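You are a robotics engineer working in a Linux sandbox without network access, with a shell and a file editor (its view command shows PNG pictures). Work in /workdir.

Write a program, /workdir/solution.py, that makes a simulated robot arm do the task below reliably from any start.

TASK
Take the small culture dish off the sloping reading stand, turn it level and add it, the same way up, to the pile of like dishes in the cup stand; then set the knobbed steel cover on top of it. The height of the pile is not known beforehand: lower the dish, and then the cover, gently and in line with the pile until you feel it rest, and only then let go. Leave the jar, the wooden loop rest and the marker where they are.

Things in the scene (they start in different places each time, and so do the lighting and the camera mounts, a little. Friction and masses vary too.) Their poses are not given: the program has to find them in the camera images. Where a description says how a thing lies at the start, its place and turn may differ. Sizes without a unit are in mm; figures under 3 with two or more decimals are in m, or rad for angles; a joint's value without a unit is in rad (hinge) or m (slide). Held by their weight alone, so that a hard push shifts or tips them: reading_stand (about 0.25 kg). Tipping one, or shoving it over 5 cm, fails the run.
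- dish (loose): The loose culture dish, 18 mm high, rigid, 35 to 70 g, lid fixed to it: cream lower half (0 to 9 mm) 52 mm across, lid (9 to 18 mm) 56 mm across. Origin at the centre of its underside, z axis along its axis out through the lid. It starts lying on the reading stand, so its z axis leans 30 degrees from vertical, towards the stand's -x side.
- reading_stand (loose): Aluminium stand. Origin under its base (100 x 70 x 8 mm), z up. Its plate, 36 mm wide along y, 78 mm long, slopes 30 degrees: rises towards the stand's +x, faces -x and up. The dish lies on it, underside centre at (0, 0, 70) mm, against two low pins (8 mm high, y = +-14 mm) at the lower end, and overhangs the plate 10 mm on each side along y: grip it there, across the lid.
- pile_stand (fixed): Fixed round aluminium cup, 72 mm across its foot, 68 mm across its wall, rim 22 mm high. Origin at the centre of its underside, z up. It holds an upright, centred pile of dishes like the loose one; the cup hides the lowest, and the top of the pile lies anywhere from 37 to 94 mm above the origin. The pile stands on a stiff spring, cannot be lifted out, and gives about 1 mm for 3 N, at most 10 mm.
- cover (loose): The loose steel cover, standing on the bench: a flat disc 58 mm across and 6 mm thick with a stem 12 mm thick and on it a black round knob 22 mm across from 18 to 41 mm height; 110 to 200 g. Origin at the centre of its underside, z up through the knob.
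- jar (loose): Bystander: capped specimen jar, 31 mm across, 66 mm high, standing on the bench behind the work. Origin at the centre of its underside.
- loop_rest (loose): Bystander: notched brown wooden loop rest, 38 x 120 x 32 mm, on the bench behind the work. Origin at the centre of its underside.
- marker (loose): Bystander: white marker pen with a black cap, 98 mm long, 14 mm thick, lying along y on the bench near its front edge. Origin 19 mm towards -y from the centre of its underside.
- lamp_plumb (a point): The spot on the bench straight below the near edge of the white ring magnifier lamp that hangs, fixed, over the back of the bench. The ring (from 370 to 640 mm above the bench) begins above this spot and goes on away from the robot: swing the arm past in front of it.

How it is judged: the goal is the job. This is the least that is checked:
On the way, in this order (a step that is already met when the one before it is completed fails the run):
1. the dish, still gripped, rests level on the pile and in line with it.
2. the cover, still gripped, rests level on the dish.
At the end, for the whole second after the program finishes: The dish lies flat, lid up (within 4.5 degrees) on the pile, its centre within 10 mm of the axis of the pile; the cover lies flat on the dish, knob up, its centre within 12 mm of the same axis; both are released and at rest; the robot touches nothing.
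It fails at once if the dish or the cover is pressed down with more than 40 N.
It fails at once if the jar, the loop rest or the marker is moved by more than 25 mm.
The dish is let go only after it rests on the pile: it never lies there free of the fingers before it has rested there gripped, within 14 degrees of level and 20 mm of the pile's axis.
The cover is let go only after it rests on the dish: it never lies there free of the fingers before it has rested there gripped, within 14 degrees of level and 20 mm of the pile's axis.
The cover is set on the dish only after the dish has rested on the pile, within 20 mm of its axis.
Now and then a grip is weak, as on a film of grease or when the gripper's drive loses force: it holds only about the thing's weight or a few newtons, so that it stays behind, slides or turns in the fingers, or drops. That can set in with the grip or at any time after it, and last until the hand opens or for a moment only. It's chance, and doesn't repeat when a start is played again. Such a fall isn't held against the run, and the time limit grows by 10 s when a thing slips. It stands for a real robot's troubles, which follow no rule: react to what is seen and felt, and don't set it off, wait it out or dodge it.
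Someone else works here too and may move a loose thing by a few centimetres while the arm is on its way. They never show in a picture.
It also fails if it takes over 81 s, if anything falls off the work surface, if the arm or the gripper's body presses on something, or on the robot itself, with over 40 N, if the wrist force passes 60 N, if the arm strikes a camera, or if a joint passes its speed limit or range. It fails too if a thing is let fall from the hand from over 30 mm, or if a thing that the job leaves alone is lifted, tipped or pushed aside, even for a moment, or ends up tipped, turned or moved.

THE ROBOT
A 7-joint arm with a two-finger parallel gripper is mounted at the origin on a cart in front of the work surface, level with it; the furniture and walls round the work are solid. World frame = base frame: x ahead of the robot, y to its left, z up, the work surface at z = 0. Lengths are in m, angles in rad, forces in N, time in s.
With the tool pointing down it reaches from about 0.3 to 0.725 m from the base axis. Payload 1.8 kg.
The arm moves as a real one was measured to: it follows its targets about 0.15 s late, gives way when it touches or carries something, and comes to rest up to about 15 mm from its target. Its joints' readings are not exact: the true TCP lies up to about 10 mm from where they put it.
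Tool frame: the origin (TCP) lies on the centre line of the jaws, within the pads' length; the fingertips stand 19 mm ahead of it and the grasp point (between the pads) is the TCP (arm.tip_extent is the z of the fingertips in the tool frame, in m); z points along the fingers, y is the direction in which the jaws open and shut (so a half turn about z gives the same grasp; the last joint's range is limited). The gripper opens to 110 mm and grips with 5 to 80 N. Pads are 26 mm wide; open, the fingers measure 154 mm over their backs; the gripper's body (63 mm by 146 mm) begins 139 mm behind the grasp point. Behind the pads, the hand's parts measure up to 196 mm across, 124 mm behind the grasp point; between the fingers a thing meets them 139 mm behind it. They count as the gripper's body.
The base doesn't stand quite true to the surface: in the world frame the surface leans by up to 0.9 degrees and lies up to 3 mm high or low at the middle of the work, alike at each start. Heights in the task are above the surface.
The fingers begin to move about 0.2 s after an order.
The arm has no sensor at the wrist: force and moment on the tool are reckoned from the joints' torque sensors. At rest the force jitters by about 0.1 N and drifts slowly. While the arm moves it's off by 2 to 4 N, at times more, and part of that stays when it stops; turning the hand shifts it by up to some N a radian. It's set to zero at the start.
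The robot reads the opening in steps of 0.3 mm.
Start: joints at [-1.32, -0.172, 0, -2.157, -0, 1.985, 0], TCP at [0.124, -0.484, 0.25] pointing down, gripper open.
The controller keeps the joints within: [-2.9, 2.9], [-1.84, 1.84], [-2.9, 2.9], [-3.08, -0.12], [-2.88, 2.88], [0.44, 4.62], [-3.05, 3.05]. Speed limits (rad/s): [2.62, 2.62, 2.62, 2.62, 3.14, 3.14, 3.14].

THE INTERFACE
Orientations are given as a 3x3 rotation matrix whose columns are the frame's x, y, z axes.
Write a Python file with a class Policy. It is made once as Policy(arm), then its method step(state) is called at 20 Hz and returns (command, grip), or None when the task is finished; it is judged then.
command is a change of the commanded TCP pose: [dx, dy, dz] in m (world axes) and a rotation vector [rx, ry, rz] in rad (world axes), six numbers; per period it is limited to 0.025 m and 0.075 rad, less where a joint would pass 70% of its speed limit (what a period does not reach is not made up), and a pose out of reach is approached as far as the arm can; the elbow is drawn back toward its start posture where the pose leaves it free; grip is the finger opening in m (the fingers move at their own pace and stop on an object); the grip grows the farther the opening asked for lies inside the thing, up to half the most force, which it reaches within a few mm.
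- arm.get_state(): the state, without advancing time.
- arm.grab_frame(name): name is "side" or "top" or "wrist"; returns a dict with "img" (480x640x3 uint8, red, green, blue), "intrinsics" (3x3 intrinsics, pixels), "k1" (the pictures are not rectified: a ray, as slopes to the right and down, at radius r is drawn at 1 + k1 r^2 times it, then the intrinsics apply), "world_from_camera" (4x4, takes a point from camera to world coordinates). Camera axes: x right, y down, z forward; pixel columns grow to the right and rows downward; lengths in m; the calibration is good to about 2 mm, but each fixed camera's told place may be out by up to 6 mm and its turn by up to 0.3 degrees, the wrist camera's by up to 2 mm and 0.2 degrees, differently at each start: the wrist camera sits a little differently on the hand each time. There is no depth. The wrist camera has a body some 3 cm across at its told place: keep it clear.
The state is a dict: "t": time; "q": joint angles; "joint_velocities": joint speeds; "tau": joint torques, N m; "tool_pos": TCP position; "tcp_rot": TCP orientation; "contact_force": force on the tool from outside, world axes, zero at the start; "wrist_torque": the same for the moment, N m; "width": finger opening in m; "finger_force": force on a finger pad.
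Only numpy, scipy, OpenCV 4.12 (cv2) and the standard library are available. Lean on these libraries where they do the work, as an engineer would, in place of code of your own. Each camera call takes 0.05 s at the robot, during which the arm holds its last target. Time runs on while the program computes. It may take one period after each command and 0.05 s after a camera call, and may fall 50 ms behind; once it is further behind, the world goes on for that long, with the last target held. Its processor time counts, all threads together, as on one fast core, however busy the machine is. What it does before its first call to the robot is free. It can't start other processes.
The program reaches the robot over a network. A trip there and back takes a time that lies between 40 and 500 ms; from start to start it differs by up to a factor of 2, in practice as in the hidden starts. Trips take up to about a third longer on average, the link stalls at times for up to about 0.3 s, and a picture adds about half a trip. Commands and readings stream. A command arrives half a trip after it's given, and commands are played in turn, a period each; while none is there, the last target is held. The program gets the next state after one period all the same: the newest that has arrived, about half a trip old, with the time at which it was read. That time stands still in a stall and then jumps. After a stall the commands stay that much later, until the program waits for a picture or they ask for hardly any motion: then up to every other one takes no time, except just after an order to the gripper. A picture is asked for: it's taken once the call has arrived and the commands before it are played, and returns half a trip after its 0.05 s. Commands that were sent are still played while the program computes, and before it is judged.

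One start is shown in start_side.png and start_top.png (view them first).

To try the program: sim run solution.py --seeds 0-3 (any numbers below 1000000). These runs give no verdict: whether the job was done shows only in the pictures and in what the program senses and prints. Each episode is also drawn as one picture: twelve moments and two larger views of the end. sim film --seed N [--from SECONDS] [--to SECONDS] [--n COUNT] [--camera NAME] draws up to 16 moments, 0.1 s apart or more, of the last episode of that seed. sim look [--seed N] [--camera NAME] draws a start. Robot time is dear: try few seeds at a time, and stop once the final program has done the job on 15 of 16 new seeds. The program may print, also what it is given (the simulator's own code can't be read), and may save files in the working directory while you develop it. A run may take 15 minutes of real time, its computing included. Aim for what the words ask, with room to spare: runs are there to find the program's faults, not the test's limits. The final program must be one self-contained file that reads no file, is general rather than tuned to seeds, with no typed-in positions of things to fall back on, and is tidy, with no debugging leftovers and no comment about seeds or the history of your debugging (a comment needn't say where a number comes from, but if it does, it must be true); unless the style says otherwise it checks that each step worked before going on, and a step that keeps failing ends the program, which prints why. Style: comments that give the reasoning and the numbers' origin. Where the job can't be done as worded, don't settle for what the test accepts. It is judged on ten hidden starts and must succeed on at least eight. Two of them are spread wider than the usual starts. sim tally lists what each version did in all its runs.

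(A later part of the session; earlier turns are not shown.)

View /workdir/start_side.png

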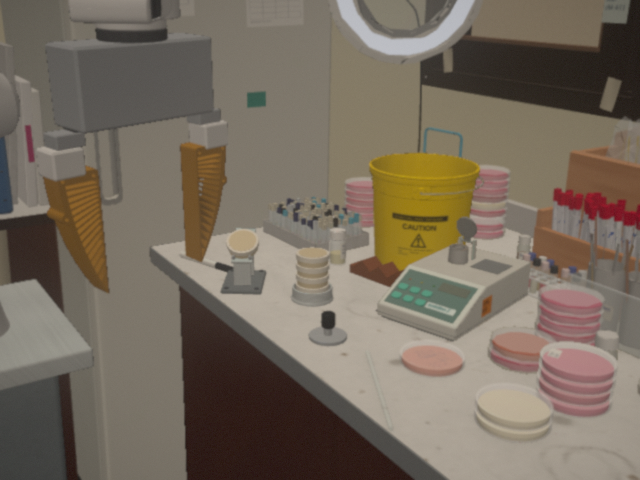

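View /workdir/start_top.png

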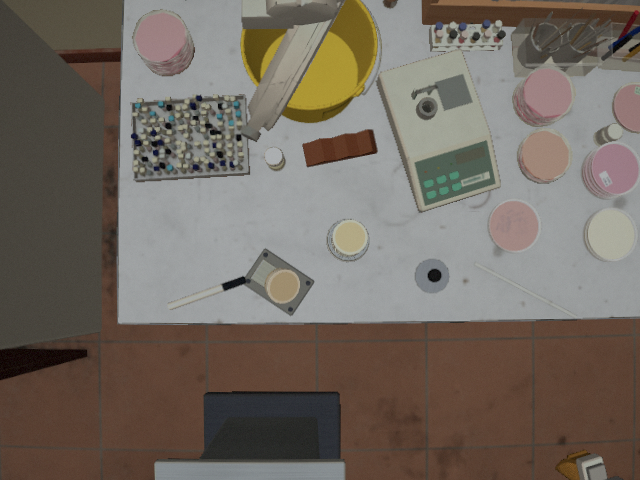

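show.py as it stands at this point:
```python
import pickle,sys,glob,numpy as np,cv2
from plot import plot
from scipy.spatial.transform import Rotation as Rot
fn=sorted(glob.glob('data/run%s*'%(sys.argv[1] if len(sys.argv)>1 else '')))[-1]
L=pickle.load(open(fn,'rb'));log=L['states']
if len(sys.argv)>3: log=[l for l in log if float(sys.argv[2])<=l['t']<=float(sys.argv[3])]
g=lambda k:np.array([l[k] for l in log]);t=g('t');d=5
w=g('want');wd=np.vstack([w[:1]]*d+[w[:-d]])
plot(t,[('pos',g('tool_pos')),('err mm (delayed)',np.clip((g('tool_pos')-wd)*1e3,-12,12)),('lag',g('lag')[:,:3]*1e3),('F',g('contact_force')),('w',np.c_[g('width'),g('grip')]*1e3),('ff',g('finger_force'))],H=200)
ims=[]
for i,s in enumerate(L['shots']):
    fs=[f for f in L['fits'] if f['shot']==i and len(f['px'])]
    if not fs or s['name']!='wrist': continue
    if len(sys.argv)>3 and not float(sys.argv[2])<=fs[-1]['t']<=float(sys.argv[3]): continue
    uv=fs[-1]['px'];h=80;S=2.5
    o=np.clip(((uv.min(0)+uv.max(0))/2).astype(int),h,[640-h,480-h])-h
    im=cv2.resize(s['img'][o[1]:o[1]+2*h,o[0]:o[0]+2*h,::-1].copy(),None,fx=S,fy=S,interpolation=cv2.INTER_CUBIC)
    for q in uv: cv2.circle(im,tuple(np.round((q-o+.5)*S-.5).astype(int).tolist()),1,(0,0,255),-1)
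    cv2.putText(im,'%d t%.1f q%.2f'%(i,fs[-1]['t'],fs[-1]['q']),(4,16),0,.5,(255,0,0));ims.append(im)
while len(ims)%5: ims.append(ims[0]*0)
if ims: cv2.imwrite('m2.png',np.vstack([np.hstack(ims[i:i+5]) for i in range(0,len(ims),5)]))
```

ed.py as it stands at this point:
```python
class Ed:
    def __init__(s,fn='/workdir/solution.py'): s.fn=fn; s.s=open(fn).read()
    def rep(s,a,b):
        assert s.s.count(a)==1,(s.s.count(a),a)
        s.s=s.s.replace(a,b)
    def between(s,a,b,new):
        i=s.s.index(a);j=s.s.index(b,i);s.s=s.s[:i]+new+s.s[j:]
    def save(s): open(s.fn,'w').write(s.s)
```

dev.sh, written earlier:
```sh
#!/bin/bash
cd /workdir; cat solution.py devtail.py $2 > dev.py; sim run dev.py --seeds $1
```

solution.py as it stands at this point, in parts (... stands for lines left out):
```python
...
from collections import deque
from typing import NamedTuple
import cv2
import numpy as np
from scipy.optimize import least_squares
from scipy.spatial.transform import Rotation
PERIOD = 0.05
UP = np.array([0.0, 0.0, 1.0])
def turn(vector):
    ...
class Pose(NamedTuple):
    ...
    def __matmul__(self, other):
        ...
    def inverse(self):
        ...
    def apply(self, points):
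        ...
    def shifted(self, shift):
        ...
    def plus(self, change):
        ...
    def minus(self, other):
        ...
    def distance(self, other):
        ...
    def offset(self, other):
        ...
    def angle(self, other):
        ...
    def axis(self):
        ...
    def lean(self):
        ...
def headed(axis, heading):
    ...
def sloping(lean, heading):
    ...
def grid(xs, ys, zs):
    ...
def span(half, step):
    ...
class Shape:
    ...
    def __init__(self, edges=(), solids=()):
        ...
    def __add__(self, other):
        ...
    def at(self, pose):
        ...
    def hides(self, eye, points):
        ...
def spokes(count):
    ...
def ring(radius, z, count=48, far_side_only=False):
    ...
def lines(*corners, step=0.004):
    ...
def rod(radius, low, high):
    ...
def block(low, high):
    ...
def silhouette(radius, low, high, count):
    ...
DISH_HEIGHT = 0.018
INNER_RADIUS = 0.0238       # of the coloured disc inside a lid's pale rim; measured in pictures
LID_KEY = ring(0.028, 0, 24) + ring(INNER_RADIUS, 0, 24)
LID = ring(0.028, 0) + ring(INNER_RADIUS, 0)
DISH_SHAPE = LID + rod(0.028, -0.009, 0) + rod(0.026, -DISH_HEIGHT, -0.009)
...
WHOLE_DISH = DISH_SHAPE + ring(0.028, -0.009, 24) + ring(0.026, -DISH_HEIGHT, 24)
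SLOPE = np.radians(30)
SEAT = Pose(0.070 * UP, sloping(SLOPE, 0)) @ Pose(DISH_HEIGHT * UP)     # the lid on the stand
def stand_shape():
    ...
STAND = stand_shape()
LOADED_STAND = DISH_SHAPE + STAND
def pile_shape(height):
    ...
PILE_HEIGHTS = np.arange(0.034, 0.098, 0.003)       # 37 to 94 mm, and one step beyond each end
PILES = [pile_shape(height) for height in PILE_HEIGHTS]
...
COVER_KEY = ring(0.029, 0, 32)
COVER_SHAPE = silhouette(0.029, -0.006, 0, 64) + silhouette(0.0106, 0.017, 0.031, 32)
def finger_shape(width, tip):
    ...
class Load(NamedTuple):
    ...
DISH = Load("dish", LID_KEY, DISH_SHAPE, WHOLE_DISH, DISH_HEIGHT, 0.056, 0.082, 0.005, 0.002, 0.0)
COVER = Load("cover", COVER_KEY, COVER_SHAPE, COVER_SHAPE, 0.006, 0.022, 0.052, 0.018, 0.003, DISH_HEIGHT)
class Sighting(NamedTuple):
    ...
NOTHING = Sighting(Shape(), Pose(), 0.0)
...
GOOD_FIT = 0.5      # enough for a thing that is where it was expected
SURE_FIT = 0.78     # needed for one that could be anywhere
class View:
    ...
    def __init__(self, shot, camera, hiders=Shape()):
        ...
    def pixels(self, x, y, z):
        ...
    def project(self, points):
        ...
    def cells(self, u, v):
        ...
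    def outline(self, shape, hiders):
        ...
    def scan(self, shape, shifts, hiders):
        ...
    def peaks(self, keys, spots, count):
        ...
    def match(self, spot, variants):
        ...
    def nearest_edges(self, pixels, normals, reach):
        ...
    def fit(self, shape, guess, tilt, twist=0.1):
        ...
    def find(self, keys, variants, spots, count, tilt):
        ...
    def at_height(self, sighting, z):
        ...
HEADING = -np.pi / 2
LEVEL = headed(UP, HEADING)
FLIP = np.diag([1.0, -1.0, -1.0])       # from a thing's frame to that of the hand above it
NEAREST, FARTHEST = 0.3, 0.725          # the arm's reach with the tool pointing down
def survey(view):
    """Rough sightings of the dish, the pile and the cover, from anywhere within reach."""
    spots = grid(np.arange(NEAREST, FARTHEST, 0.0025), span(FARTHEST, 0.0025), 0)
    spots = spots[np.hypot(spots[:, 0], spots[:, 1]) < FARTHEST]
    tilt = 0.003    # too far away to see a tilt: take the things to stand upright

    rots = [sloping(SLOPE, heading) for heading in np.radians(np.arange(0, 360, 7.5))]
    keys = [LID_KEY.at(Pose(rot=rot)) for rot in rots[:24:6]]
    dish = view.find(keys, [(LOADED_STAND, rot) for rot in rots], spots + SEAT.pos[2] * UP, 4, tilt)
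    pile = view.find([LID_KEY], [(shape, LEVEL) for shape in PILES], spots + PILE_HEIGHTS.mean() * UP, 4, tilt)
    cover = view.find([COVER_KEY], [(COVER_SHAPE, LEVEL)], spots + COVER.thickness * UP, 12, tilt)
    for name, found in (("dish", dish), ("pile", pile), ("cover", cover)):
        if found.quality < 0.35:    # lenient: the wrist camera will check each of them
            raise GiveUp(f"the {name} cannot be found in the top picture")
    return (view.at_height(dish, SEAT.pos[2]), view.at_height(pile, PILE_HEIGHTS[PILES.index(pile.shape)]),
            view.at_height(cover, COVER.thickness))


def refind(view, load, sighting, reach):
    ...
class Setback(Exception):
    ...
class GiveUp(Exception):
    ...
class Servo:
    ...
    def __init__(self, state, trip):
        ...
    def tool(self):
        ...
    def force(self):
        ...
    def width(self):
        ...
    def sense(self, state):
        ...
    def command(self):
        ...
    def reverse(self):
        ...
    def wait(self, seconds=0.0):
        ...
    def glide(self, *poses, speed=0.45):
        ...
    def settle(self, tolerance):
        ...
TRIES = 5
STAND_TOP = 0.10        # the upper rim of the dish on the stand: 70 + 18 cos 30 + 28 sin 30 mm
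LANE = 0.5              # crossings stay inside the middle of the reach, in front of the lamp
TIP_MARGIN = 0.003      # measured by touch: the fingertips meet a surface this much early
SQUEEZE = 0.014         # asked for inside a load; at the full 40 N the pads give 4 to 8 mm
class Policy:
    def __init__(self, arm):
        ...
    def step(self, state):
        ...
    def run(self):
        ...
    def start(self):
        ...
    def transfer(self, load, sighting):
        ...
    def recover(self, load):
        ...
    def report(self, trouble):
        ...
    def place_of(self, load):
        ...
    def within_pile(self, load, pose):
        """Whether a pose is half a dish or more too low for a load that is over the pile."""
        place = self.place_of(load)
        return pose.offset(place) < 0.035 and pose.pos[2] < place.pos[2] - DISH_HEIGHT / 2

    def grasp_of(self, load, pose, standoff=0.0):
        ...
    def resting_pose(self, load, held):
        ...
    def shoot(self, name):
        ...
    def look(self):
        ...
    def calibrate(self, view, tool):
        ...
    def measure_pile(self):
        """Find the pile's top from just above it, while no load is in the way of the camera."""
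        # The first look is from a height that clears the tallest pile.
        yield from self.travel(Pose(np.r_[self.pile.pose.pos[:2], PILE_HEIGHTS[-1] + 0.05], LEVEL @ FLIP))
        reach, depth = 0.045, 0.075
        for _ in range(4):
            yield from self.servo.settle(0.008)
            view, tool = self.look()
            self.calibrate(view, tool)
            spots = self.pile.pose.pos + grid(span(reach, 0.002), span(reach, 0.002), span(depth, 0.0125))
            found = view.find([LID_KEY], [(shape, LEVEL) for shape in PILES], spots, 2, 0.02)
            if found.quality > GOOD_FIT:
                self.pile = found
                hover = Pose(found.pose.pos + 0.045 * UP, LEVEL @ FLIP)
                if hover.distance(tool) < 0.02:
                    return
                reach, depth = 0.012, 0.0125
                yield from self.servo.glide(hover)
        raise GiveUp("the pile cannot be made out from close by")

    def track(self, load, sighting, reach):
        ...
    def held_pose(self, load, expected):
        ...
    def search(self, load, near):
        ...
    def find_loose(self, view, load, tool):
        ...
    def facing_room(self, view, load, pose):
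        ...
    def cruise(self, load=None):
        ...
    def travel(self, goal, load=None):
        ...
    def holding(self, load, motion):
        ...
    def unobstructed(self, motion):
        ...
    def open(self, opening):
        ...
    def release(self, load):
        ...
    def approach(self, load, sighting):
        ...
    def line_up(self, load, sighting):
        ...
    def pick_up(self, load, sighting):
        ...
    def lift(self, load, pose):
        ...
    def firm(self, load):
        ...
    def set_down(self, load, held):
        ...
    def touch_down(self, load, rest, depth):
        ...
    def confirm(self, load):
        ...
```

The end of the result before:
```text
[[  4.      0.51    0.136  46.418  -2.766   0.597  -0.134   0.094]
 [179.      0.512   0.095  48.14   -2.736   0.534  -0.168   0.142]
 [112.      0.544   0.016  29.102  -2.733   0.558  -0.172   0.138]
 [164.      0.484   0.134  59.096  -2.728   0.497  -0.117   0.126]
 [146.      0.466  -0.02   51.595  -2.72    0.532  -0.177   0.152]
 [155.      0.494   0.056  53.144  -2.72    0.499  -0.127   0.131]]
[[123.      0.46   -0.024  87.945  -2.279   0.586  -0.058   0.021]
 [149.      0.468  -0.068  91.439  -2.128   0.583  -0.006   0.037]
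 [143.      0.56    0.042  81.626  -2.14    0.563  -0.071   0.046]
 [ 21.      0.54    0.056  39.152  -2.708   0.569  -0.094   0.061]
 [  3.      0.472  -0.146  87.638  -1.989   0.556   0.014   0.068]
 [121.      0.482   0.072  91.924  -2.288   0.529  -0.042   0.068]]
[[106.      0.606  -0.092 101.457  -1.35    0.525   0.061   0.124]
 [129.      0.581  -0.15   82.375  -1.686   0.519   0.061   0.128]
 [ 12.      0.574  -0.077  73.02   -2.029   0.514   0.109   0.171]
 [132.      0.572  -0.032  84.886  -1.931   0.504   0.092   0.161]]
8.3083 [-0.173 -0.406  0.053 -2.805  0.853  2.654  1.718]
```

```bash
cd /workdir; ./dev.sh 123,149,106,112 | cut -c1-180
```

```text
seed 123: ran (41.79 s, 0.88 s of it while the program computed)
  peaks (forces smoothed over 0.04 s; joint_speed as a share of its limit): {'wrist_N': 4.49, 'joint_speed': 0.43}; upsets: ['cover was moved 18 mm at 2.1 s']
  printed:
      0.2 top pile [564. -52.  73.] q [0.88, 0.91, 1.0] delay 5
      5.6 pile [567.1 -62.2  79.1] [-0.7 -0.1] [0.96, 0.8] cal [-0.5 -0.1 -0.7]
      8.4 track dish [434.8 -34.7  77.5] d [ -0.5 -12.2  -8.1] lean 28.9 [0.83, 0.92] servo [0.5 0.1 1.6]
      9.4 track dish [434.5 -33.7  78.3] d [-0.3  1.   0.8] lean 28.6 [0.82, 0.91] servo [-1.7 -0.6 -1.2]
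     11.4 track dish [434.5 -33.4  79.3] d [-0.   0.3  1. ] lean 28.4 [0.8, 0.88] servo [ 0.3 -0.6  1.2]
     13.0 held [-1.  -0.3  9.6] [-0.2 -0.1] [0.85] d 0.5 w 51.2 ff 40.0
     15.9 held [-1.1 -0.3  9.6] [-0.2 -0.1] [0.92] d 0.1 w 51.2 ff 40.0
     19.8 touch True [-0.2 -1.2 -1.9] dF [-0.4 -0.1  4.4]
     21.6 track dish [567.3 -64.5  97.1] d [ 0.5 -2.2  0. ] lean 0.9 [0.84] servo [-3.3 -1.9 -2. ]
     24.4 search [ 487.  -271.     0.8] lean 0.8 q 1.00 head -105 [1.0]
     26.1 track cover [ 486.2 -268.8    0.3] d [-0.8  2.2 -0.5] lean 1.7 [0.99] servo [ 0.6 -1.4 -0.7]
     27.4 track cover [ 486.6 -267.5    0.9] d [0.3 1.3 0.5] lean 1.7 [0.99] servo [0.4 1.3 0.3]
     29.4 track cover [ 486.4 -266.4    0.8] d [-0.1  1.  -0.1] lean 1.6 [0.97] servo [ 0.5 -0.5  1.8]
     31.0 held [-2.  -0.4 35.8] [0.2 0. ] [1.0] d 0.6 w 18.0 ff 40.0
     34.6 held [-1.9 -0.3 35.8] [0.2 0. ] [1.0] d 0.1 w 18.0 ff 40.0
     38.7 touch True [-0.1 -0.7 -2.7] dF [-1.   0.4  4.3]
     40.3 track cover [568.  -61.9  96.5] d [ 1.2  0.4 -6.6] lean 1.0 [0.76] servo [-2.9 -2.3 -2.7]
    Done: the dish and the cover are on the pile.
    /workdir/data/run026_4353.pkl
seed 149: ran (48.67 s, 0.78 s of it while the program computed)
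  peaks (forces smoothed over 0.04 s; joint_speed as a share of its limit): {'wrist_N': 4.5, 'joint_speed': 0.48}; upsets: ['cover was moved 23 mm at 7.5 s']
  printed:
      0.3 top pile [560.9  -3.6  55. ] q [0.86, 0.91, 1.0] delay 5
      5.9 pile [573.8  -6.4  57.6] [-0.9 -0. ] [0.96, 0.9] cal [-0.5 -0.6 -2.6]
      8.4 track dish [452.4 -79.2  75.8] d [ 7.9 -4.7 -9.8] lean 28.5 [0.9, 0.93] servo [-2.7  0.7 -0.8]
      9.8 track dish [452.1 -78.7  76.9] d [-0.2  0.5  1.1] lean 28.4 [0.88, 0.89] servo [-1.  -1.  -0.2]
     11.8 track dish [452.2 -78.6  78. ] d [0.  0.1 1.1] lean 28.6 [0.87, 0.88] servo [ 0.2 -0.4  1.1]
    At 12.8 s: the grip on the dish is not firm.
     13.8 track dish [452.2 -78.6  78.1] d [-0.  -0.   0.1] lean 28.5 [0.87, 0.89] servo [ 0.5 -0.4 -0.7]
    At 14.9 s: the grip on the dish is not firm.
     15.9 track dish [452.2 -78.7  78.2] d [ 0.  -0.1  0.1] lean 28.5 [0.86, 0.85] servo [ 0.7  0.  -0.6]
     17.5 held [-0.4 -0.1  8.3] [-0.1 -0.3] [0.87] d 0.2 w 48.6 ff 40.0
     20.6 held [-0.4 -0.   8.3] [-0.1 -0.3] [0.85] d 0.1 w 48.6 ff 40.0
     24.4 touch True [ 0.2 -0.5 -0.3] dF [-1.9 -1.2  4.1]
     26.1 track dish [575.2  -7.   75.3] d [ 1.6 -0.6 -0.3] lean 1.0 [0.98] servo [-2.1 -2.3 -2. ]
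     29.0 search [ 482.9 -244.1    0.3] lean 0.9 q 1.00 head -120 [1.0]
     30.8 track cover [ 482.9 -241.9    0.3] d [-0.   2.2 -0. ] lean 1.4 [0.98] servo [ 0.2 -0.7 -1.3]
     32.2 track cover [ 482.9 -240.8    0.5] d [0.1 1.1 0.2] lean 1.3 [0.99] servo [0.5 0.1 0.2]
     34.1 track cover [ 482.8 -239.8    0.4] d [-0.1  1.  -0.2] lean 1.2 [0.95] servo [ 0.3 -0.4  1.8]
    At 35.1 s: the grip on the cover is not firm.
     36.2 track cover [ 483.9 -240.5    0.7] d [ 1.  -0.6  0.3] lean 1.2 [0.96] servo [ 0.6 -0.5  0.5]
     37.9 held [-0.1 -0.2 34.2] [0.2 0.1] [0.98] d 0.2 w 15.7 ff 40.0
     41.6 held [-0.2 -0.2 34.2] [0.2 0.1] [0.96] d 0.1 w 15.7 ff 40.0
     45.3 touch True [ 0.5 -1.2 -0.1] dF [-0.8  0.9  5.4]
     47.1 track cover [574.8  -8.7  82.5] d [ 1.4 -2.3  0.9] lean 1.5 [0.86] servo [-3.6 -2.3 -3. ]
    Done: the dish and the cover are on the pile.
    /workdir/data/run029_4441.pkl
seed 106: ran (42.33 s, 0.88 s of it while the program computed)
  peaks (forces smoothed over 0.04 s; joint_speed as a share of its limit): {'wrist_N': 3.82, 'joint_speed': 0.44}
  printed:
      0.3 top pile [485.7  37.9  82. ] q [0.94, 0.92, 1.0] delay 5
      4.9 pile [494.2  38.7  88.5] [-1.3  0.2] [1.0, 0.89] cal [-0.4  0.2 -0.2]
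      7.8 track dish [ 577.2 -115.7   77. ] d [ 4.  -2.6 -8.6] lean 28.4 [0.88, 0.93] servo [ 0.9 -1.4 -3.7]
      9.3 track dish [ 577.1 -115.3   78.2] d [-0.   0.5  1.1] lean 28.4 [0.87, 0.92] servo [ 2.2  0.1 -0.8]
     11.0 track dish [ 577.1 -114.9   79.1] d [-0.   0.4  0.9] lean 28.5 [0.86, 0.9] servo [-0.2 -1.1 -0.9]
     11.7 track dish [ 577.1 -114.9   79.1] d [ 0. -0.  0.] lean 28.5 [0.88, 0.91] servo [ 0.3 -1.  -0.9]
     13.4 held [-1.3 -0.1  8.7] [0.4 0.1] [0.95] d 0.1 w 51.2 ff 40.0
     16.6 held [-1.3 -0.1  8.7] [0.4 0.1] [0.99] d 0.0 w 51.2 ff 40.0
     20.0 touch True [ 0.1  0.1 -0.1] dF [-1.5  0.2  4.6]
     21.7 track dish [495.1  38.7 105.8] d [ 1.3 -0.1 -0.7] lean 1.3 [0.95] servo [-2.  -2.1 -0.6]
     24.6 search [ 479.4 -299.6    1.4] lean 1.3 q 1.00 head -90 [1.0]
     26.3 track cover [ 478.9 -297.2    1.9] d [-0.6  2.4  0.5] lean 1.9 [0.99] servo [-0.1 -0.8 -1.2]
     27.7 track cover [ 479.2 -295.9    2.2] d [0.3 1.3 0.3] lean 1.9 [0.99] servo [ 0.4  0.1 -0. ]
     29.7 track cover [ 479.1 -294.9    2.3] d [-0.1  1.   0. ] lean 1.9 [0.91] servo [ 0.2 -0.4  1.8]
     31.4 held [-1.9 -0.3 35.8] [0.2 0.1] [0.98] d 0.5 w 18.0 ff 40.0
     35.5 held [-1.9 -0.3 35.8] [0.2 0.1] [0.98] d 0.1 w 18.0 ff 40.0
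     39.1 touch True [ 0.3  0.1 -0.8] dF [-1.4 -0.4  4.2]
     40.8 track cover [494.1  37.  115.3] d [ 0.4 -1.9  2.8] lean 1.8 [0.89] servo [-2.8 -1.4 -1.3]
    Done: the dish and the cover are on the pile.
    /workdir/data/run027_5736.pkl
seed 112: ran (43.91 s, 0.52 s of it while the program computed)
  peaks (forces smoothed over 0.04 s; joint_speed as a share of its limit): {'wrist_N': 3.58, 'joint_speed': 0.49}
  printed:
      0.3 top pile [ 539.7 -146.3   97. ] q [0.96, 0.82, 1.0] delay 5
      5.2 pile [ 543.1 -158.4   86.2] [-0.8  0.6] [1.0, 0.93] cal [-0.4  1.1  0.1]
      9.5 track dish [526.7  32.3  85.1] d [  4.1 -12.5  -0.5] lean 30.6 [0.98, 0.99] servo [-1.2  0.4  1.8]
     10.7 track dish [525.5  32.   85. ] d [-1.2 -0.4 -0.1] lean 30.6 [0.98, 0.99] servo [2.6 1.  0.4]
     13.2 track dish [523.6  30.8  84.1] d [-1.9 -1.1 -0.9] lean 30.3 [0.95, 0.98] servo [ 2.5 -3.7  1.4]
     13.8 track dish [523.6  30.9  84. ] d [-0.   0.  -0.1] lean 30.2 [0.97, 0.98] servo [ 0.7 -0.9  0.3]
     15.5 held [ 0.4 -0.1  9.2] [0.1 0.3] [1.0] d 0.8 w 51.2 ff 40.0
     20.1 held [0.6 0.2 9.2] [0.1 0.3] [0.98] d 0.3 w 51.2 ff 40.0
     23.5 touch True [ 0.  -1.3  1.3] dF [0.2 0.5 4.4]
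     25.3 track dish [ 543.5 -159.6  103.7] d [ 0.7 -1.4 -0.5] lean 0.8 [1.0] servo [-3.4 -0.9 -1.5]
     27.6 search [ 452.9 -195.1    0.3] lean 1.0 q 1.00 head -75 [1.0]
     29.2 track cover [ 451.4 -192.8    1.3] d [-1.4  2.3  1. ] lean 1.9 [0.99] servo [ 0.1  1.  -1.3]
     30.3 track cover [ 451.3 -191.7    1.7] d [-0.1  1.1  0.4] lean 1.9 [0.99] servo [ 0.9  2.3 -0.3]
     32.3 track cover [ 451.2 -190.5    2. ] d [-0.2  1.2  0.3] lean 2.0 [0.94] servo [ 0.4 -0.4  1.9]
     34.0 held [-2.2 -0.2 35.5] [0.  0.2] [0.98] d 0.5 w 18.0 ff 40.0
     37.1 held [-2.2 -0.2 35.5] [0.  0.2] [1.0] d 0.0 w 18.0 ff 40.0
     40.8 touch True [-0.   0.  -1.1] dF [0.6 0.3 3.6]
     42.4 track cover [ 542.7 -160.2  111.8] d [ 0.  -2.1  1.5] lean 2.2 [0.88] servo [-2.4 -0.9 -2.4]
    Done: the dish and the cover are on the pile.
    /workdir/data/run028_5229.pkl
seed 106 drawn, picture: /workdir/pics/film_31_106.png
seed 112 drawn, picture: /workdir/pics/film_31_112.png
seed 123 drawn, picture: /workdir/pics/film_31_123.png
seed 149 drawn, picture: /workdir/pics/film_31_149.png
4 run
```

```bash
cd /workdir; sim film --seed 123 --from 4 --to 20 --n 6 --camera top; python3 show.py 026; cp m.png m3.png; python3 show.py 026 30 42
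```

View /workdir/pics/film_31_123.png

View /workdir/m3.png

View /workdir/m2.png

```text
picture: /workdir/pics/part_2_123.png
```

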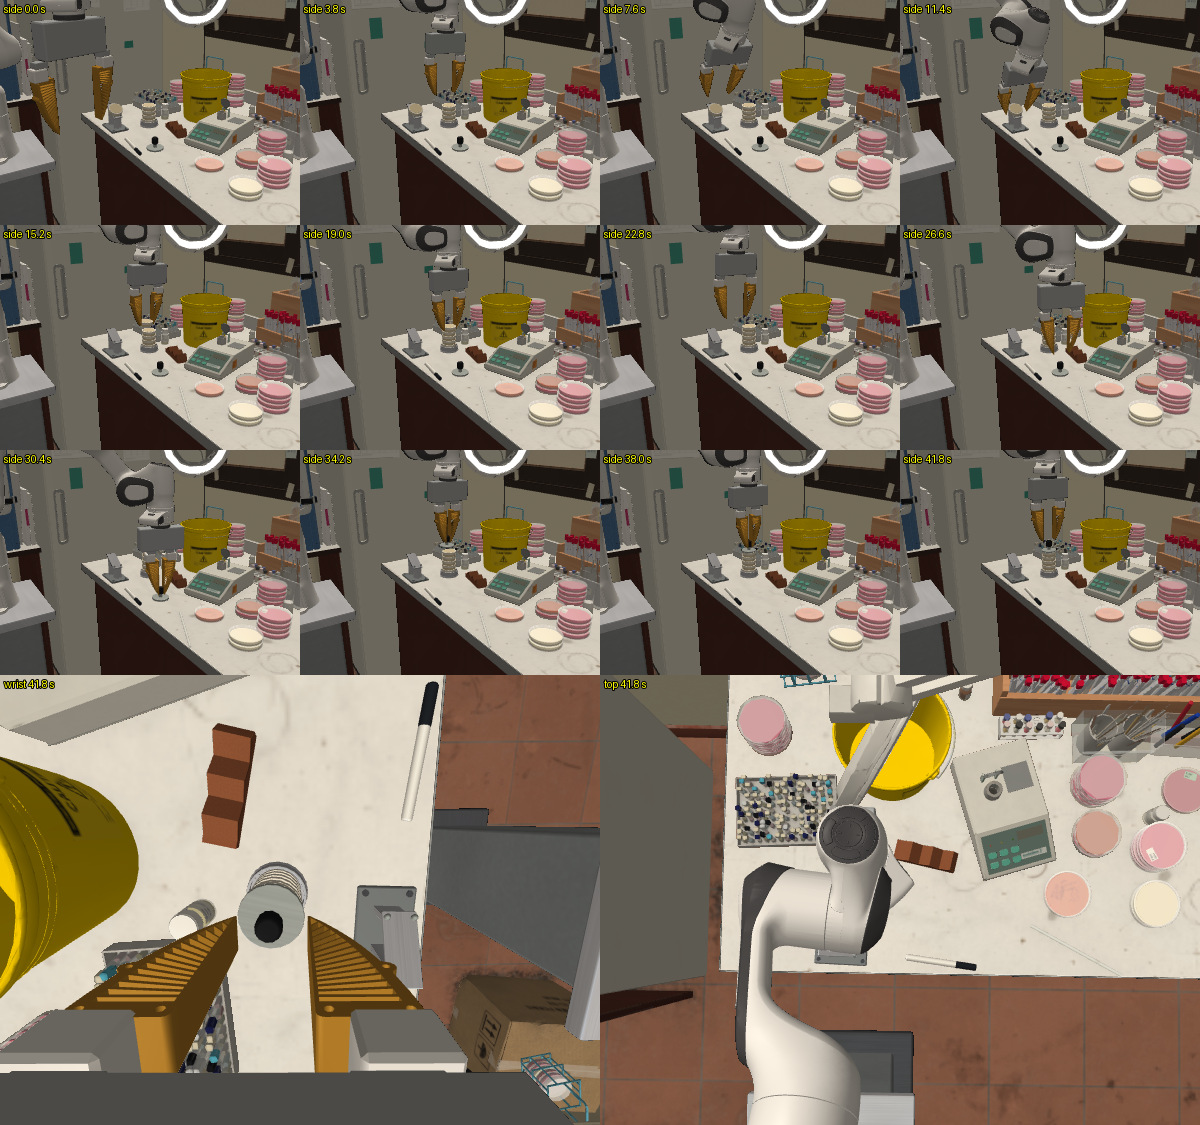

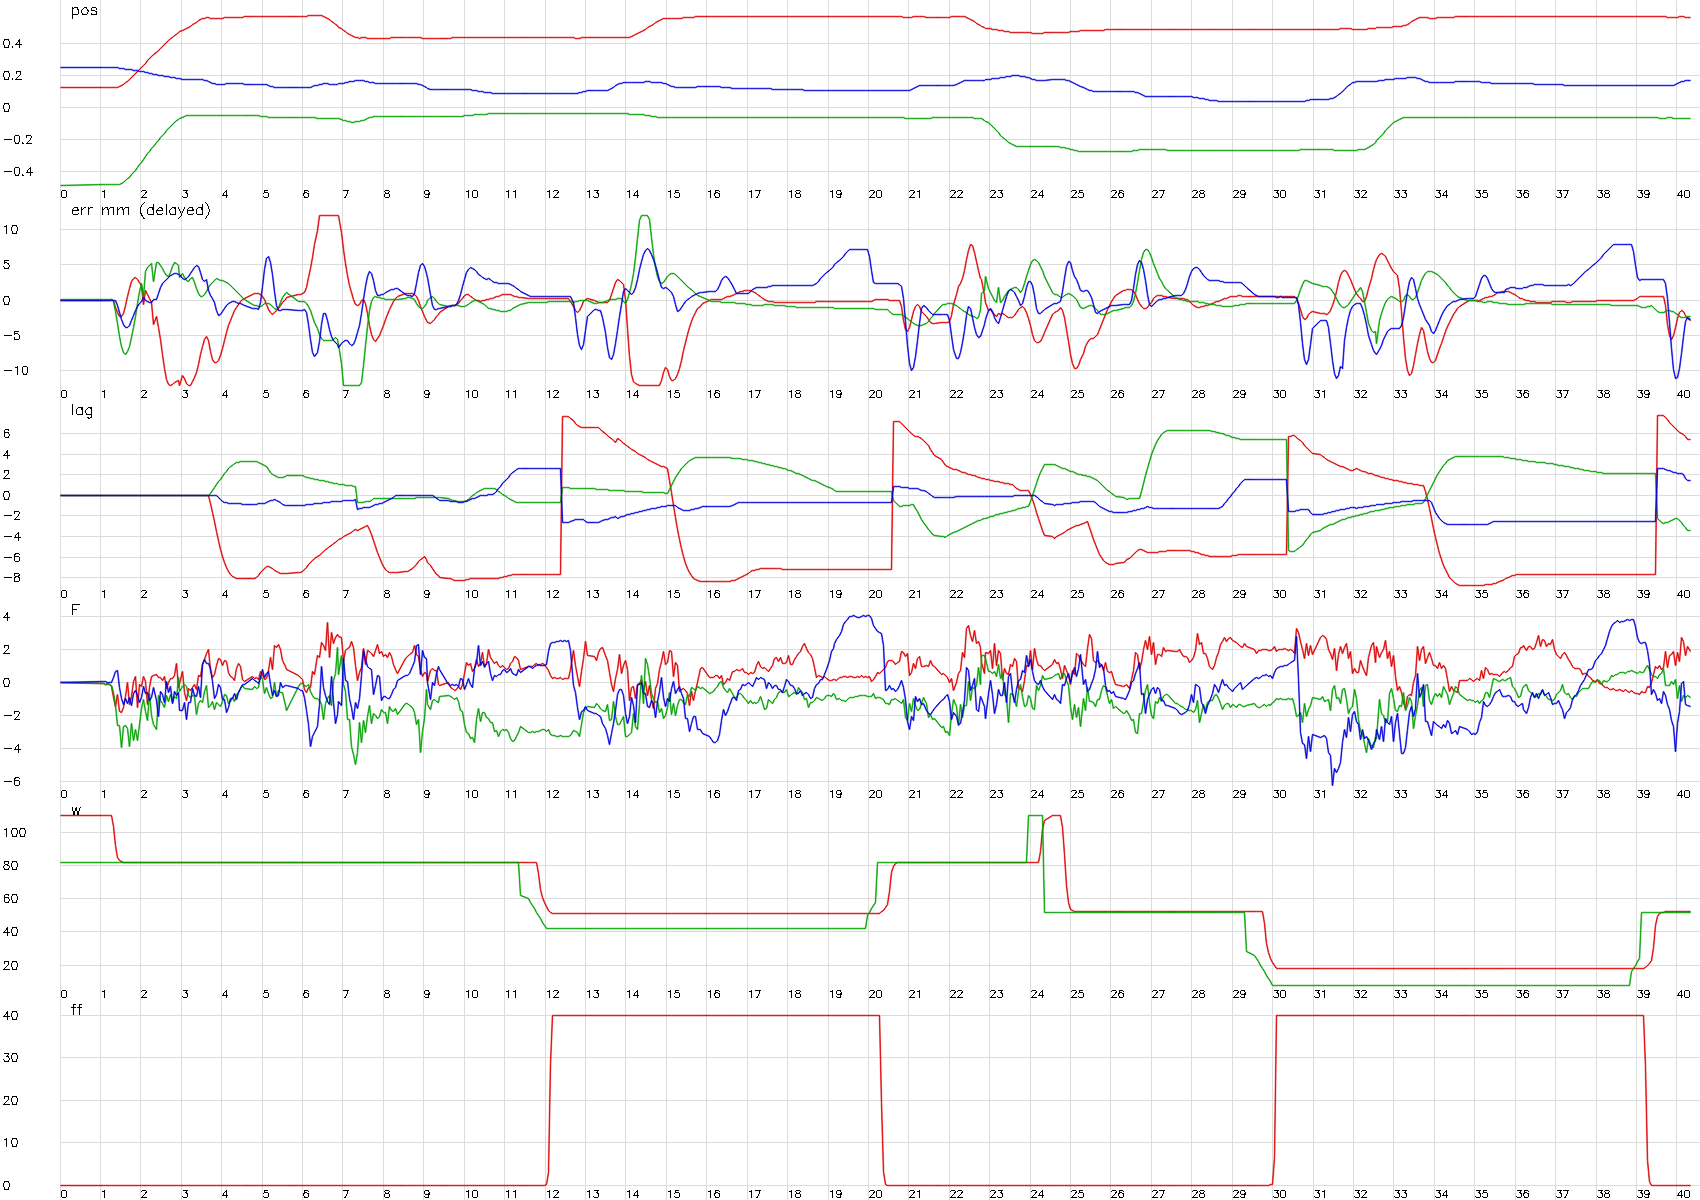

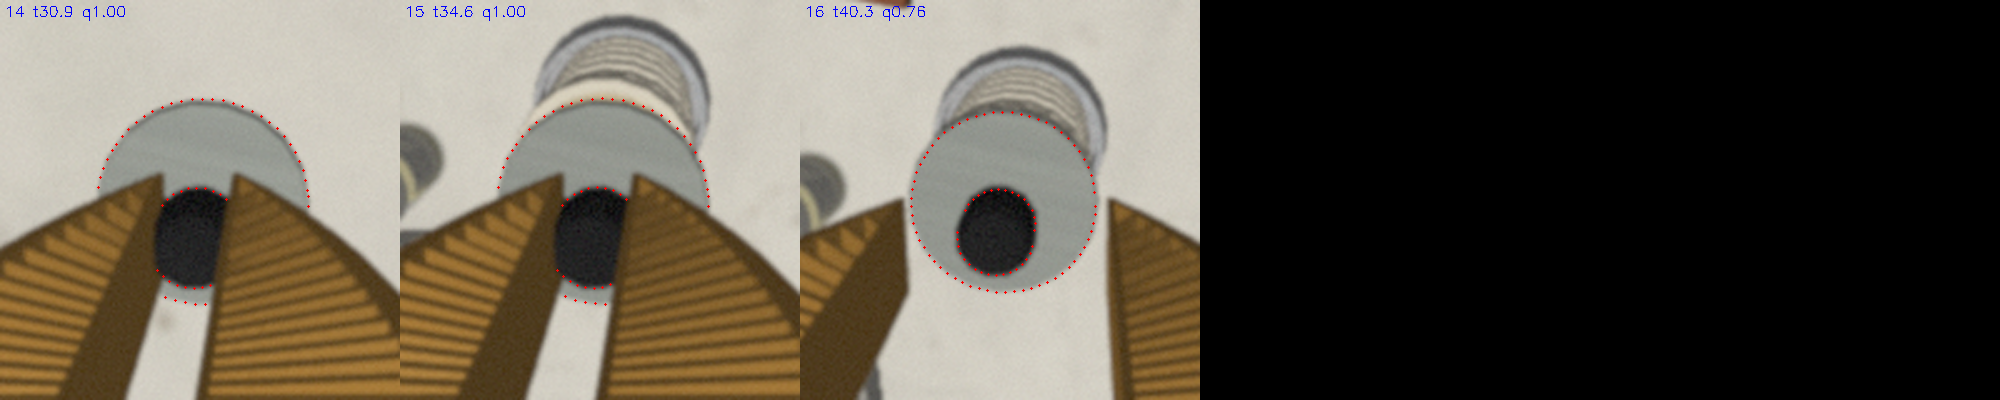

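```bash
cd /workdir; python3 - <<'E'
from ed import Ed
e=Ed()
e.rep("found.quality < 0.35:","found.quality < 0.25:")
e.rep('''                if hover.distance(tool) < 0.02:
                    return
''','''                if hover.distance(tool) < 0.02:
                    self.servo.reverse()
                    return
''')
e.rep('''"""Whether a pose is half a dish or more too low for a load that is over the pile."""''','''"""Whether a pose over the pile is about one dish too low to be the load's."""''')
e.rep("place.pos[2] - DISH_HEIGHT / 2","place.pos[2] - 2 / 3 * DISH_HEIGHT")
e.save()
E
python3 -m pyflakes solution.py 2>/dev/null; md5sum solution.py; sed -n '1,/^# -* the job/p' solution.py | grep -n "#" | head -70; sim run solution.py --seeds 1000-1007
```

```text
493ade8757e87dda3b15d54794019b55  solution.py
23:# ------------------------------------------------------------------ geometry
93:# -------------------------------------------------------------------- models
161:# Sizes are the task's unless marked as measured. Each model has its origin at the centre of
162:# the circle that is easiest to spot from above (its "key"): a lid, or the top of the disc.
164:INNER_RADIUS = 0.0238       # of the coloured disc inside a lid's pale rim; measured in pictures
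168:# The lower rims show which way a dish leans, but crowd the lid's edge and spoil its range.
172:SEAT = Pose(0.070 * UP, sloping(SLOPE, 0)) @ Pose(DISH_HEIGHT * UP)     # the lid on the stand
199:PILE_HEIGHTS = np.arange(0.034, 0.098, 0.003)       # 37 to 94 mm, and one step beyond each end
202:# The knob's ends are rounded, so its outline is that of a smaller cylinder (measured).
214:        # Measured: a finger thickens by 0.55 mm per mm from its tip, up to 37 mm.
223:    key: Shape          # for scanning
224:    shape: Shape        # for measuring
225:    whole: Shape        # for recognising it when its tilt is unknown
226:    thickness: float    # from the underside up to the model's origin
227:    width: float        # across the part that is gripped
228:    opening: float      # of the jaws on the way in and out
229:    tips: float         # height of the fingertips over the underside when gripped
230:    slack: float        # how far the hand may be off when it closes
231:    storey: float       # height of its place over the top of the pile as first found
234:# The dish's fingertips end half-way down its lower half: the pads cover the whole lid and yet
235:# clear the pile. The cover's end at the foot of the knob, above the 14 mm marker.
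240:# -------------------------------------------------------------------- vision
245:    quality: float      # share of the model's visible edge points that lie on a picture edge
249:# A true match scores over 0.8, or about 0.7 in flat light, where a lid's rim fades into the
250:# bench. Chance matches in clutter reach 0.7 too.
251:GOOD_FIT = 0.5      # enough for a thing that is where it was expected
252:SURE_FIT = 0.78     # needed for one that could be anywhere
266:        # Colours and lighting change, so only an edge's direction is kept: a complex number at
267:        # twice its angle, of length about 1 for any edge well above the noise (2 levels a pixel).
272:        self.field[[0, -1]] = self.field[:, [0, -1]] = 0    # points outside the picture land here
302:        # Small batches stay in the processor's cache.
306:        # A mostly hidden model must not win on the strength of a few points.
338:        # A slope counts from 1.5 levels a pixel, just above the noise, and in full from 6.
375:# The hand works with its camera to the robot's right. The last joint then stays well inside its
376:# range all over the bench, and both the camera and the wrist's bulge are turned away from the lamp.
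379:FLIP = np.diag([1.0, -1.0, -1.0])       # from a thing's frame to that of the hand above it
380:NEAREST, FARTHEST = 0.3, 0.725          # the arm's reach with the tool pointing down
387:    tilt = 0.003    # too far away to see a tilt: take the things to stand upright
395:        if found.quality < 0.25:    # lenient: the wrist camera will check each of them
408:    # An empty stand still matches much of the model, so the lid has to show by itself too.
414:# -------------------------------------------------------------------- motion
435:        # Periods until a command shows in the state: the trip, the arm's 0.15 s, and one period.
439:        self.learning = np.ones(6)      # set to 0 in contact, where the lag would wind up
455:        self.fresh = state["t"] > self.state["t"]       # time stands still while the link stalls
462:            self.lag *= 0.97        # a fast move loads the joints anew
465:            # Error along the path is mostly the link's changing delay; learning it would overshoot.
467:            # Tiny errors are left alone: chasing them would only drag joints through their slack.
469:            # A gain of 0.55 / delay leaves this loop about 60 degrees of phase margin.
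472:        # Stay inside the limits per period, so that no part of a command is lost.
496:            # Easing peaks at 1.5 times the mean speed; also keep to 1.3 rad/s and 1 m/s^2.
520:# ------------------------------------------------------------------- the job
seed 1000: ran (43.75 s, 0.44 s of it while the program computed)
  peaks (forces smoothed over 0.04 s; joint_speed as a share of its limit): {'wrist_N': 4.01, 'joint_speed': 0.4}; upsets: ['cover was moved 30 mm at 1.7 s']
  printed:
    Done: the dish and the cover are on the pile.
seed 1001: ran (42.79 s, 0.58 s of it while the program computed)
  peaks (forces smoothed over 0.04 s; joint_speed as a share of its limit): {'wrist_N': 4.61, 'joint_speed': 0.41}; upsets: ['cover was moved 31 mm at 2.3 s']
  printed:
    Done: the dish and the cover are on the pile.
seed 1002: ran (45.03 s, 0.88 s of it while the program computed)
  peaks (forces smoothed over 0.04 s; joint_speed as a share of its limit): {'wrist_N': 3.59, 'joint_speed': 0.34}
  printed:
    Done: the dish and the cover are on the pile.
seed 1003: ran (42.7 s, 0.46 s of it while the program computed)
  peaks (forces smoothed over 0.04 s; joint_speed as a share of its limit): {'wrist_N': 3.22, 'joint_speed': 0.41}; upsets: ['cover was moved 34 mm at 1.7 s']
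  printed:
    Done: the dish and the cover are on the pile.
seed 1004: ran (41.83 s, 0.71 s of it while the program computed)
  peaks (forces smoothed over 0.04 s; joint_speed as a share of its limit): {'wrist_N': 3.26, 'joint_speed': 0.36}; upsets: ['cover was moved 32 mm at 2.0 s']
  printed:
    Done: the dish and the cover are on the pile.
seed 1005: ran (44.53 s, 0.7 s of it while the program computed)
  peaks (forces smoothed over 0.04 s; joint_speed as a share of its limit): {'wrist_N': 4.31, 'joint_speed': 0.39}
  printed:
    At 12.7 s: the grip on the dish is not firm.
    At 14.8 s: the grip on the dish is not firm.
    Done: the dish and the cover are on the pile.
seed 1006: ran (44.78 s, 0.53 s of it while the program computed)
  peaks (forces smoothed over 0.04 s; joint_speed as a share of its limit): {'wrist_N': 4.46, 'joint_speed': 0.35}; upsets: ['cover was moved 27 mm at 25.4 s']
  printed:
    Done: the dish and the cover are on the pile.
seed 1007: ran (44.59 s, 0.57 s of it while the program computed)
  peaks (forces smoothed over 0.04 s; joint_speed as a share of its limit): {'wrist_N': 5.23, 'joint_speed': 0.41}; upsets: ['cover was moved 19 mm at 2.1 s']
  printed:
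    Done: the dish and the cover are on the pile.
seed 1000 drawn, picture: /workdir/pics/film_39_1000.png
seed 1001 drawn, picture: /workdir/pics/film_39_1001.png
seed 1002 drawn, picture: /workdir/pics/film_39_1002.png
seed 1003 drawn, picture: /workdir/pics/film_39_1003.png
seed 1004 drawn, picture: /workdir/pics/film_39_1004.png
seed 1005 drawn, picture: /workdir/pics/film_39_1005.png
seed 1006 drawn, picture: /workdir/pics/film_39_1006.png
seed 1007 drawn, picture: /workdir/pics/film_39_1007.png
8 run
```

```bash
cd /workdir; sim run solution.py --seeds 1008-1015 | grep -v drawn; python3 - <<'E'
import cv2,glob,numpy as np
ims=[]
for s in range(1000,1016):
    im=cv2.imread(sorted(glob.glob(f'pics/film_*_{s}.png'))[-1])
    a=im[675:1125,0:600][130:330,170:370];a=cv2.resize(a,(260,260),interpolation=cv2.INTER_CUBIC)
    b=cv2.resize(im[450:675,900:1200][55:175,85:185],(217,260),interpolation=cv2.INTER_CUBIC)
    c=np.hstack([a,b]);cv2.putText(c,str(s),(4,18),0,.6,(255,0,0),2);ims.append(c)
cv2.imwrite('m.png',np.vstack([np.hstack(ims[i:i+4]) for i in range(0,16,4)]))
E
```

View /workdir/m.png

```text
seed 1008: ran (50.2 s, 0.92 s of it while the program computed)
  peaks (forces smoothed over 0.04 s; joint_speed as a share of its limit): {'wrist_N': 4.53, 'joint_speed': 0.35}; upsets: ['cover was moved 19 mm at 8.3 s']
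  printed:
    At 35.1 s: the grip on the cover is not firm.
    Done: the dish and the cover are on the pile.
seed 1009: ran (41.45 s, 1.15 s of it while the program computed)
  peaks (forces smoothed over 0.04 s; joint_speed as a share of its limit): {'wrist_N': 3.84, 'joint_speed': 0.34}; upsets: ['cover was moved 32 mm at 2.3 s']
  printed:
    Done: the dish and the cover are on the pile.
seed 1010: ran (7.54 s, 0.96 s of it while the program computed)
  peaks (forces smoothed over 0.04 s; joint_speed as a share of its limit): {'wrist_N': 1.66, 'joint_speed': 0.35}
  printed:
    Stopped: the pile cannot be made out from close by.
seed 1011: ran (46.13 s, 0.97 s of it while the program computed)
  peaks (forces smoothed over 0.04 s; joint_speed as a share of its limit): {'wrist_N': 5.1, 'joint_speed': 0.54}; upsets: ['cover was moved 32 mm at 7.8 s']
  printed:
    Done: the dish and the cover are on the pile.
seed 1012: ran (41.9 s, 0.5 s of it while the program computed)
  peaks (forces smoothed over 0.04 s; joint_speed as a share of its limit): {'wrist_N': 4.44, 'joint_speed': 0.34}
  printed:
    Done: the dish and the cover are on the pile.
seed 1013: ran (42.02 s, 0.49 s of it while the program computed)
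  peaks (forces smoothed over 0.04 s; joint_speed as a share of its limit): {'wrist_N': 5.07, 'joint_speed': 0.31}; upsets: ['cover was moved 30 mm at 2.3 s']
  printed:
    At 11.2 s: the grip on the dish is not firm.
    Done: the dish and the cover are on the pile.
seed 1014: ran (45.58 s, 0.68 s of it while the program computed)
  peaks (forces smoothed over 0.04 s; joint_speed as a share of its limit): {'wrist_N': 5.33, 'joint_speed': 0.51}
  printed:
    Done: the dish and the cover are on the pile.
seed 1015: ran (41.56 s, 0.48 s of it while the program computed)
  peaks (forces smoothed over 0.04 s; joint_speed as a share of its limit): {'wrist_N': 5.05, 'joint_speed': 0.37}; upsets: ['cover was moved 29 mm at 7.1 s']
  printed:
    Done: the dish and the cover are on the pile.
8 run
```

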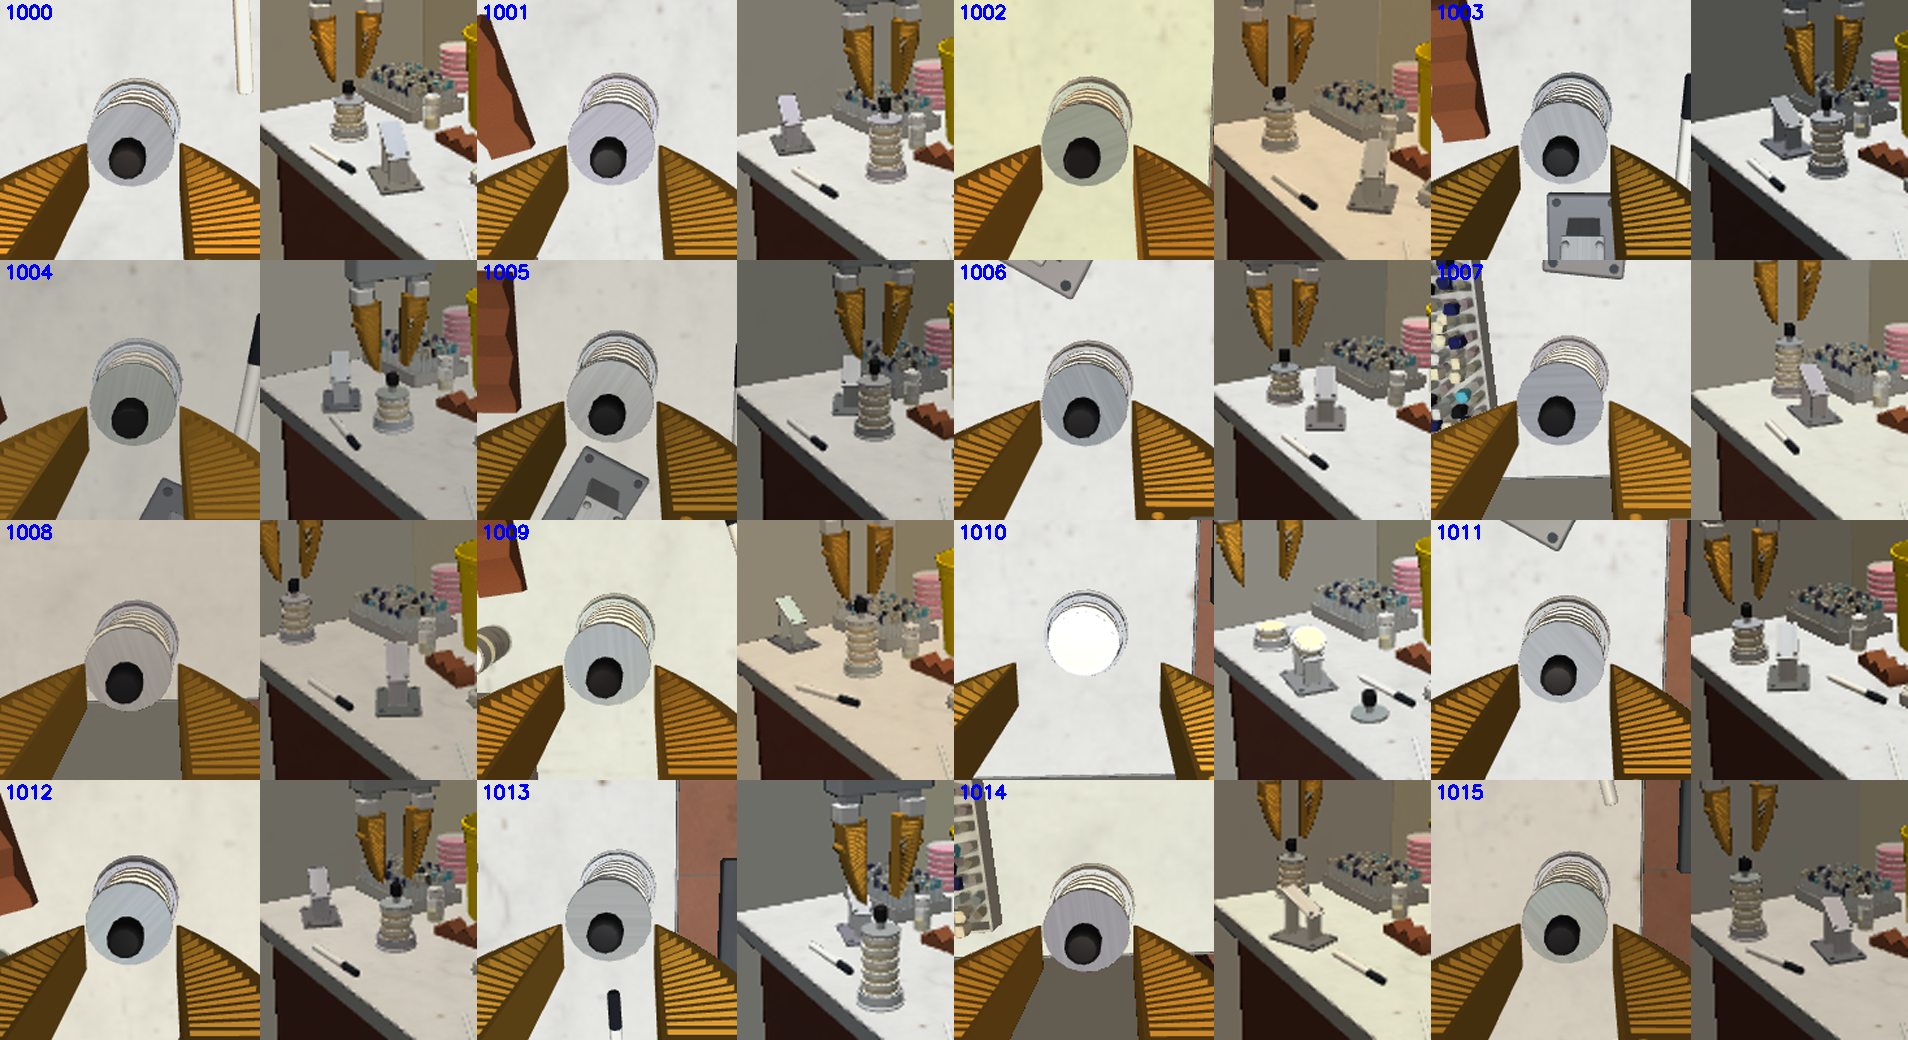

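```bash
cd /workdir; p=$(sim film --seed 1010 --from 4.5 --to 7.4 --n 2 --camera wrist | sed 's/picture: //'); cp $p m.png; md5sum solution.py; sim tally | tail -25; grep -nE "open\(['\"]|pickle|seed|import " solution.py; mkdir -p dev && mv t[0-9]*.py probe*.py dev.py dev.sh devtail.py drop*.py weak.py tips.py vis.py lib.py plot.py show.py srch.py ed.py m2.png m3.png data looks dev/; ls
```

View /workdir/m.png

```text
493ade8757e87dda3b15d54794019b55  solution.py
versions 1-1: 1 runs
version 2, probe1.py: 1 runs, on seeds 1; peak wrist force 1 N, highest fall 0 mm, largest shift of a thing to be left alone 0 mm
version 3, dev.py: 1 runs, on seeds 1; peak wrist force 3 N, highest fall 0 mm, largest shift of a thing to be left alone 0 mm
version 4, dev.py: 1 runs, on seeds 1; peak wrist force 4 N, highest fall 0 mm, largest shift of a thing to be left alone 0 mm
version 5, dev.py: 4 runs, on seeds 4-7; peak wrist force 5 N, highest fall 0 mm, largest shift of a thing to be left alone 0 mm
version 6, dev.py: 4 runs, on seeds 4,8-10; peak wrist force 4 N, highest fall 0 mm, largest shift of a thing to be left alone 1 mm
version 7, dev.py: 4 runs, on seeds 11-14; peak wrist force 45 N, highest fall 104 mm, largest shift of a thing to be left alone 13 mm
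version 8, dev.py: 1 runs, on seeds 14; peak wrist force 9 N, highest fall 0 mm, largest shift of a thing to be left alone 0 mm
version 9, dev.py: 2 runs, on seeds 15-16; peak wrist force 4 N, highest fall 0 mm, largest shift of a thing to be left alone 0 mm
version 10, dev.py: 2 runs, on seeds 17-18; peak wrist force 14 N, highest fall 19 mm, largest shift of a thing to be left alone 1 mm
version 11, dev.py: 6 runs, on seeds 18-23; peak wrist force 5 N, highest fall 0 mm, largest shift of a thing to be left alone 1 mm
version 12, dev.py: 4 runs, on seeds 106,112,123,149; peak wrist force 4 N, highest fall 0 mm, largest shift of a thing to be left alone 0 mm
version 13, solution.py as it stands: 16 runs, on seeds 1000-1015; peak wrist force 5 N, highest fall 0 mm, largest shift of a thing to be left alone 2 mm
11:from collections import deque
12:from typing import NamedTuple
14:import cv2
15:import numpy as np
16:from scipy.optimize import least_squares
17:from scipy.spatial.transform import Rotation
dev
m.png
pics
solution.py
start_side.png
start_top.png
```

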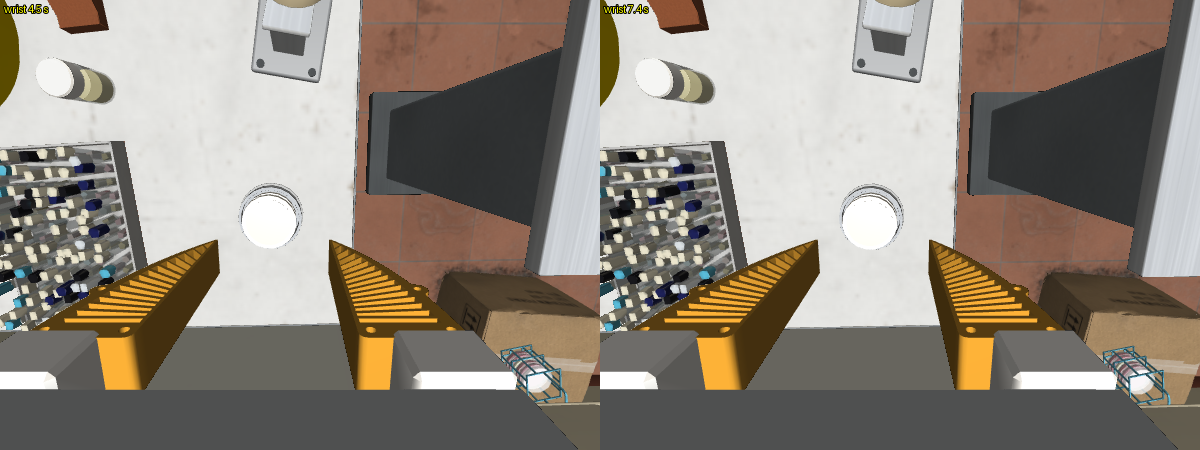

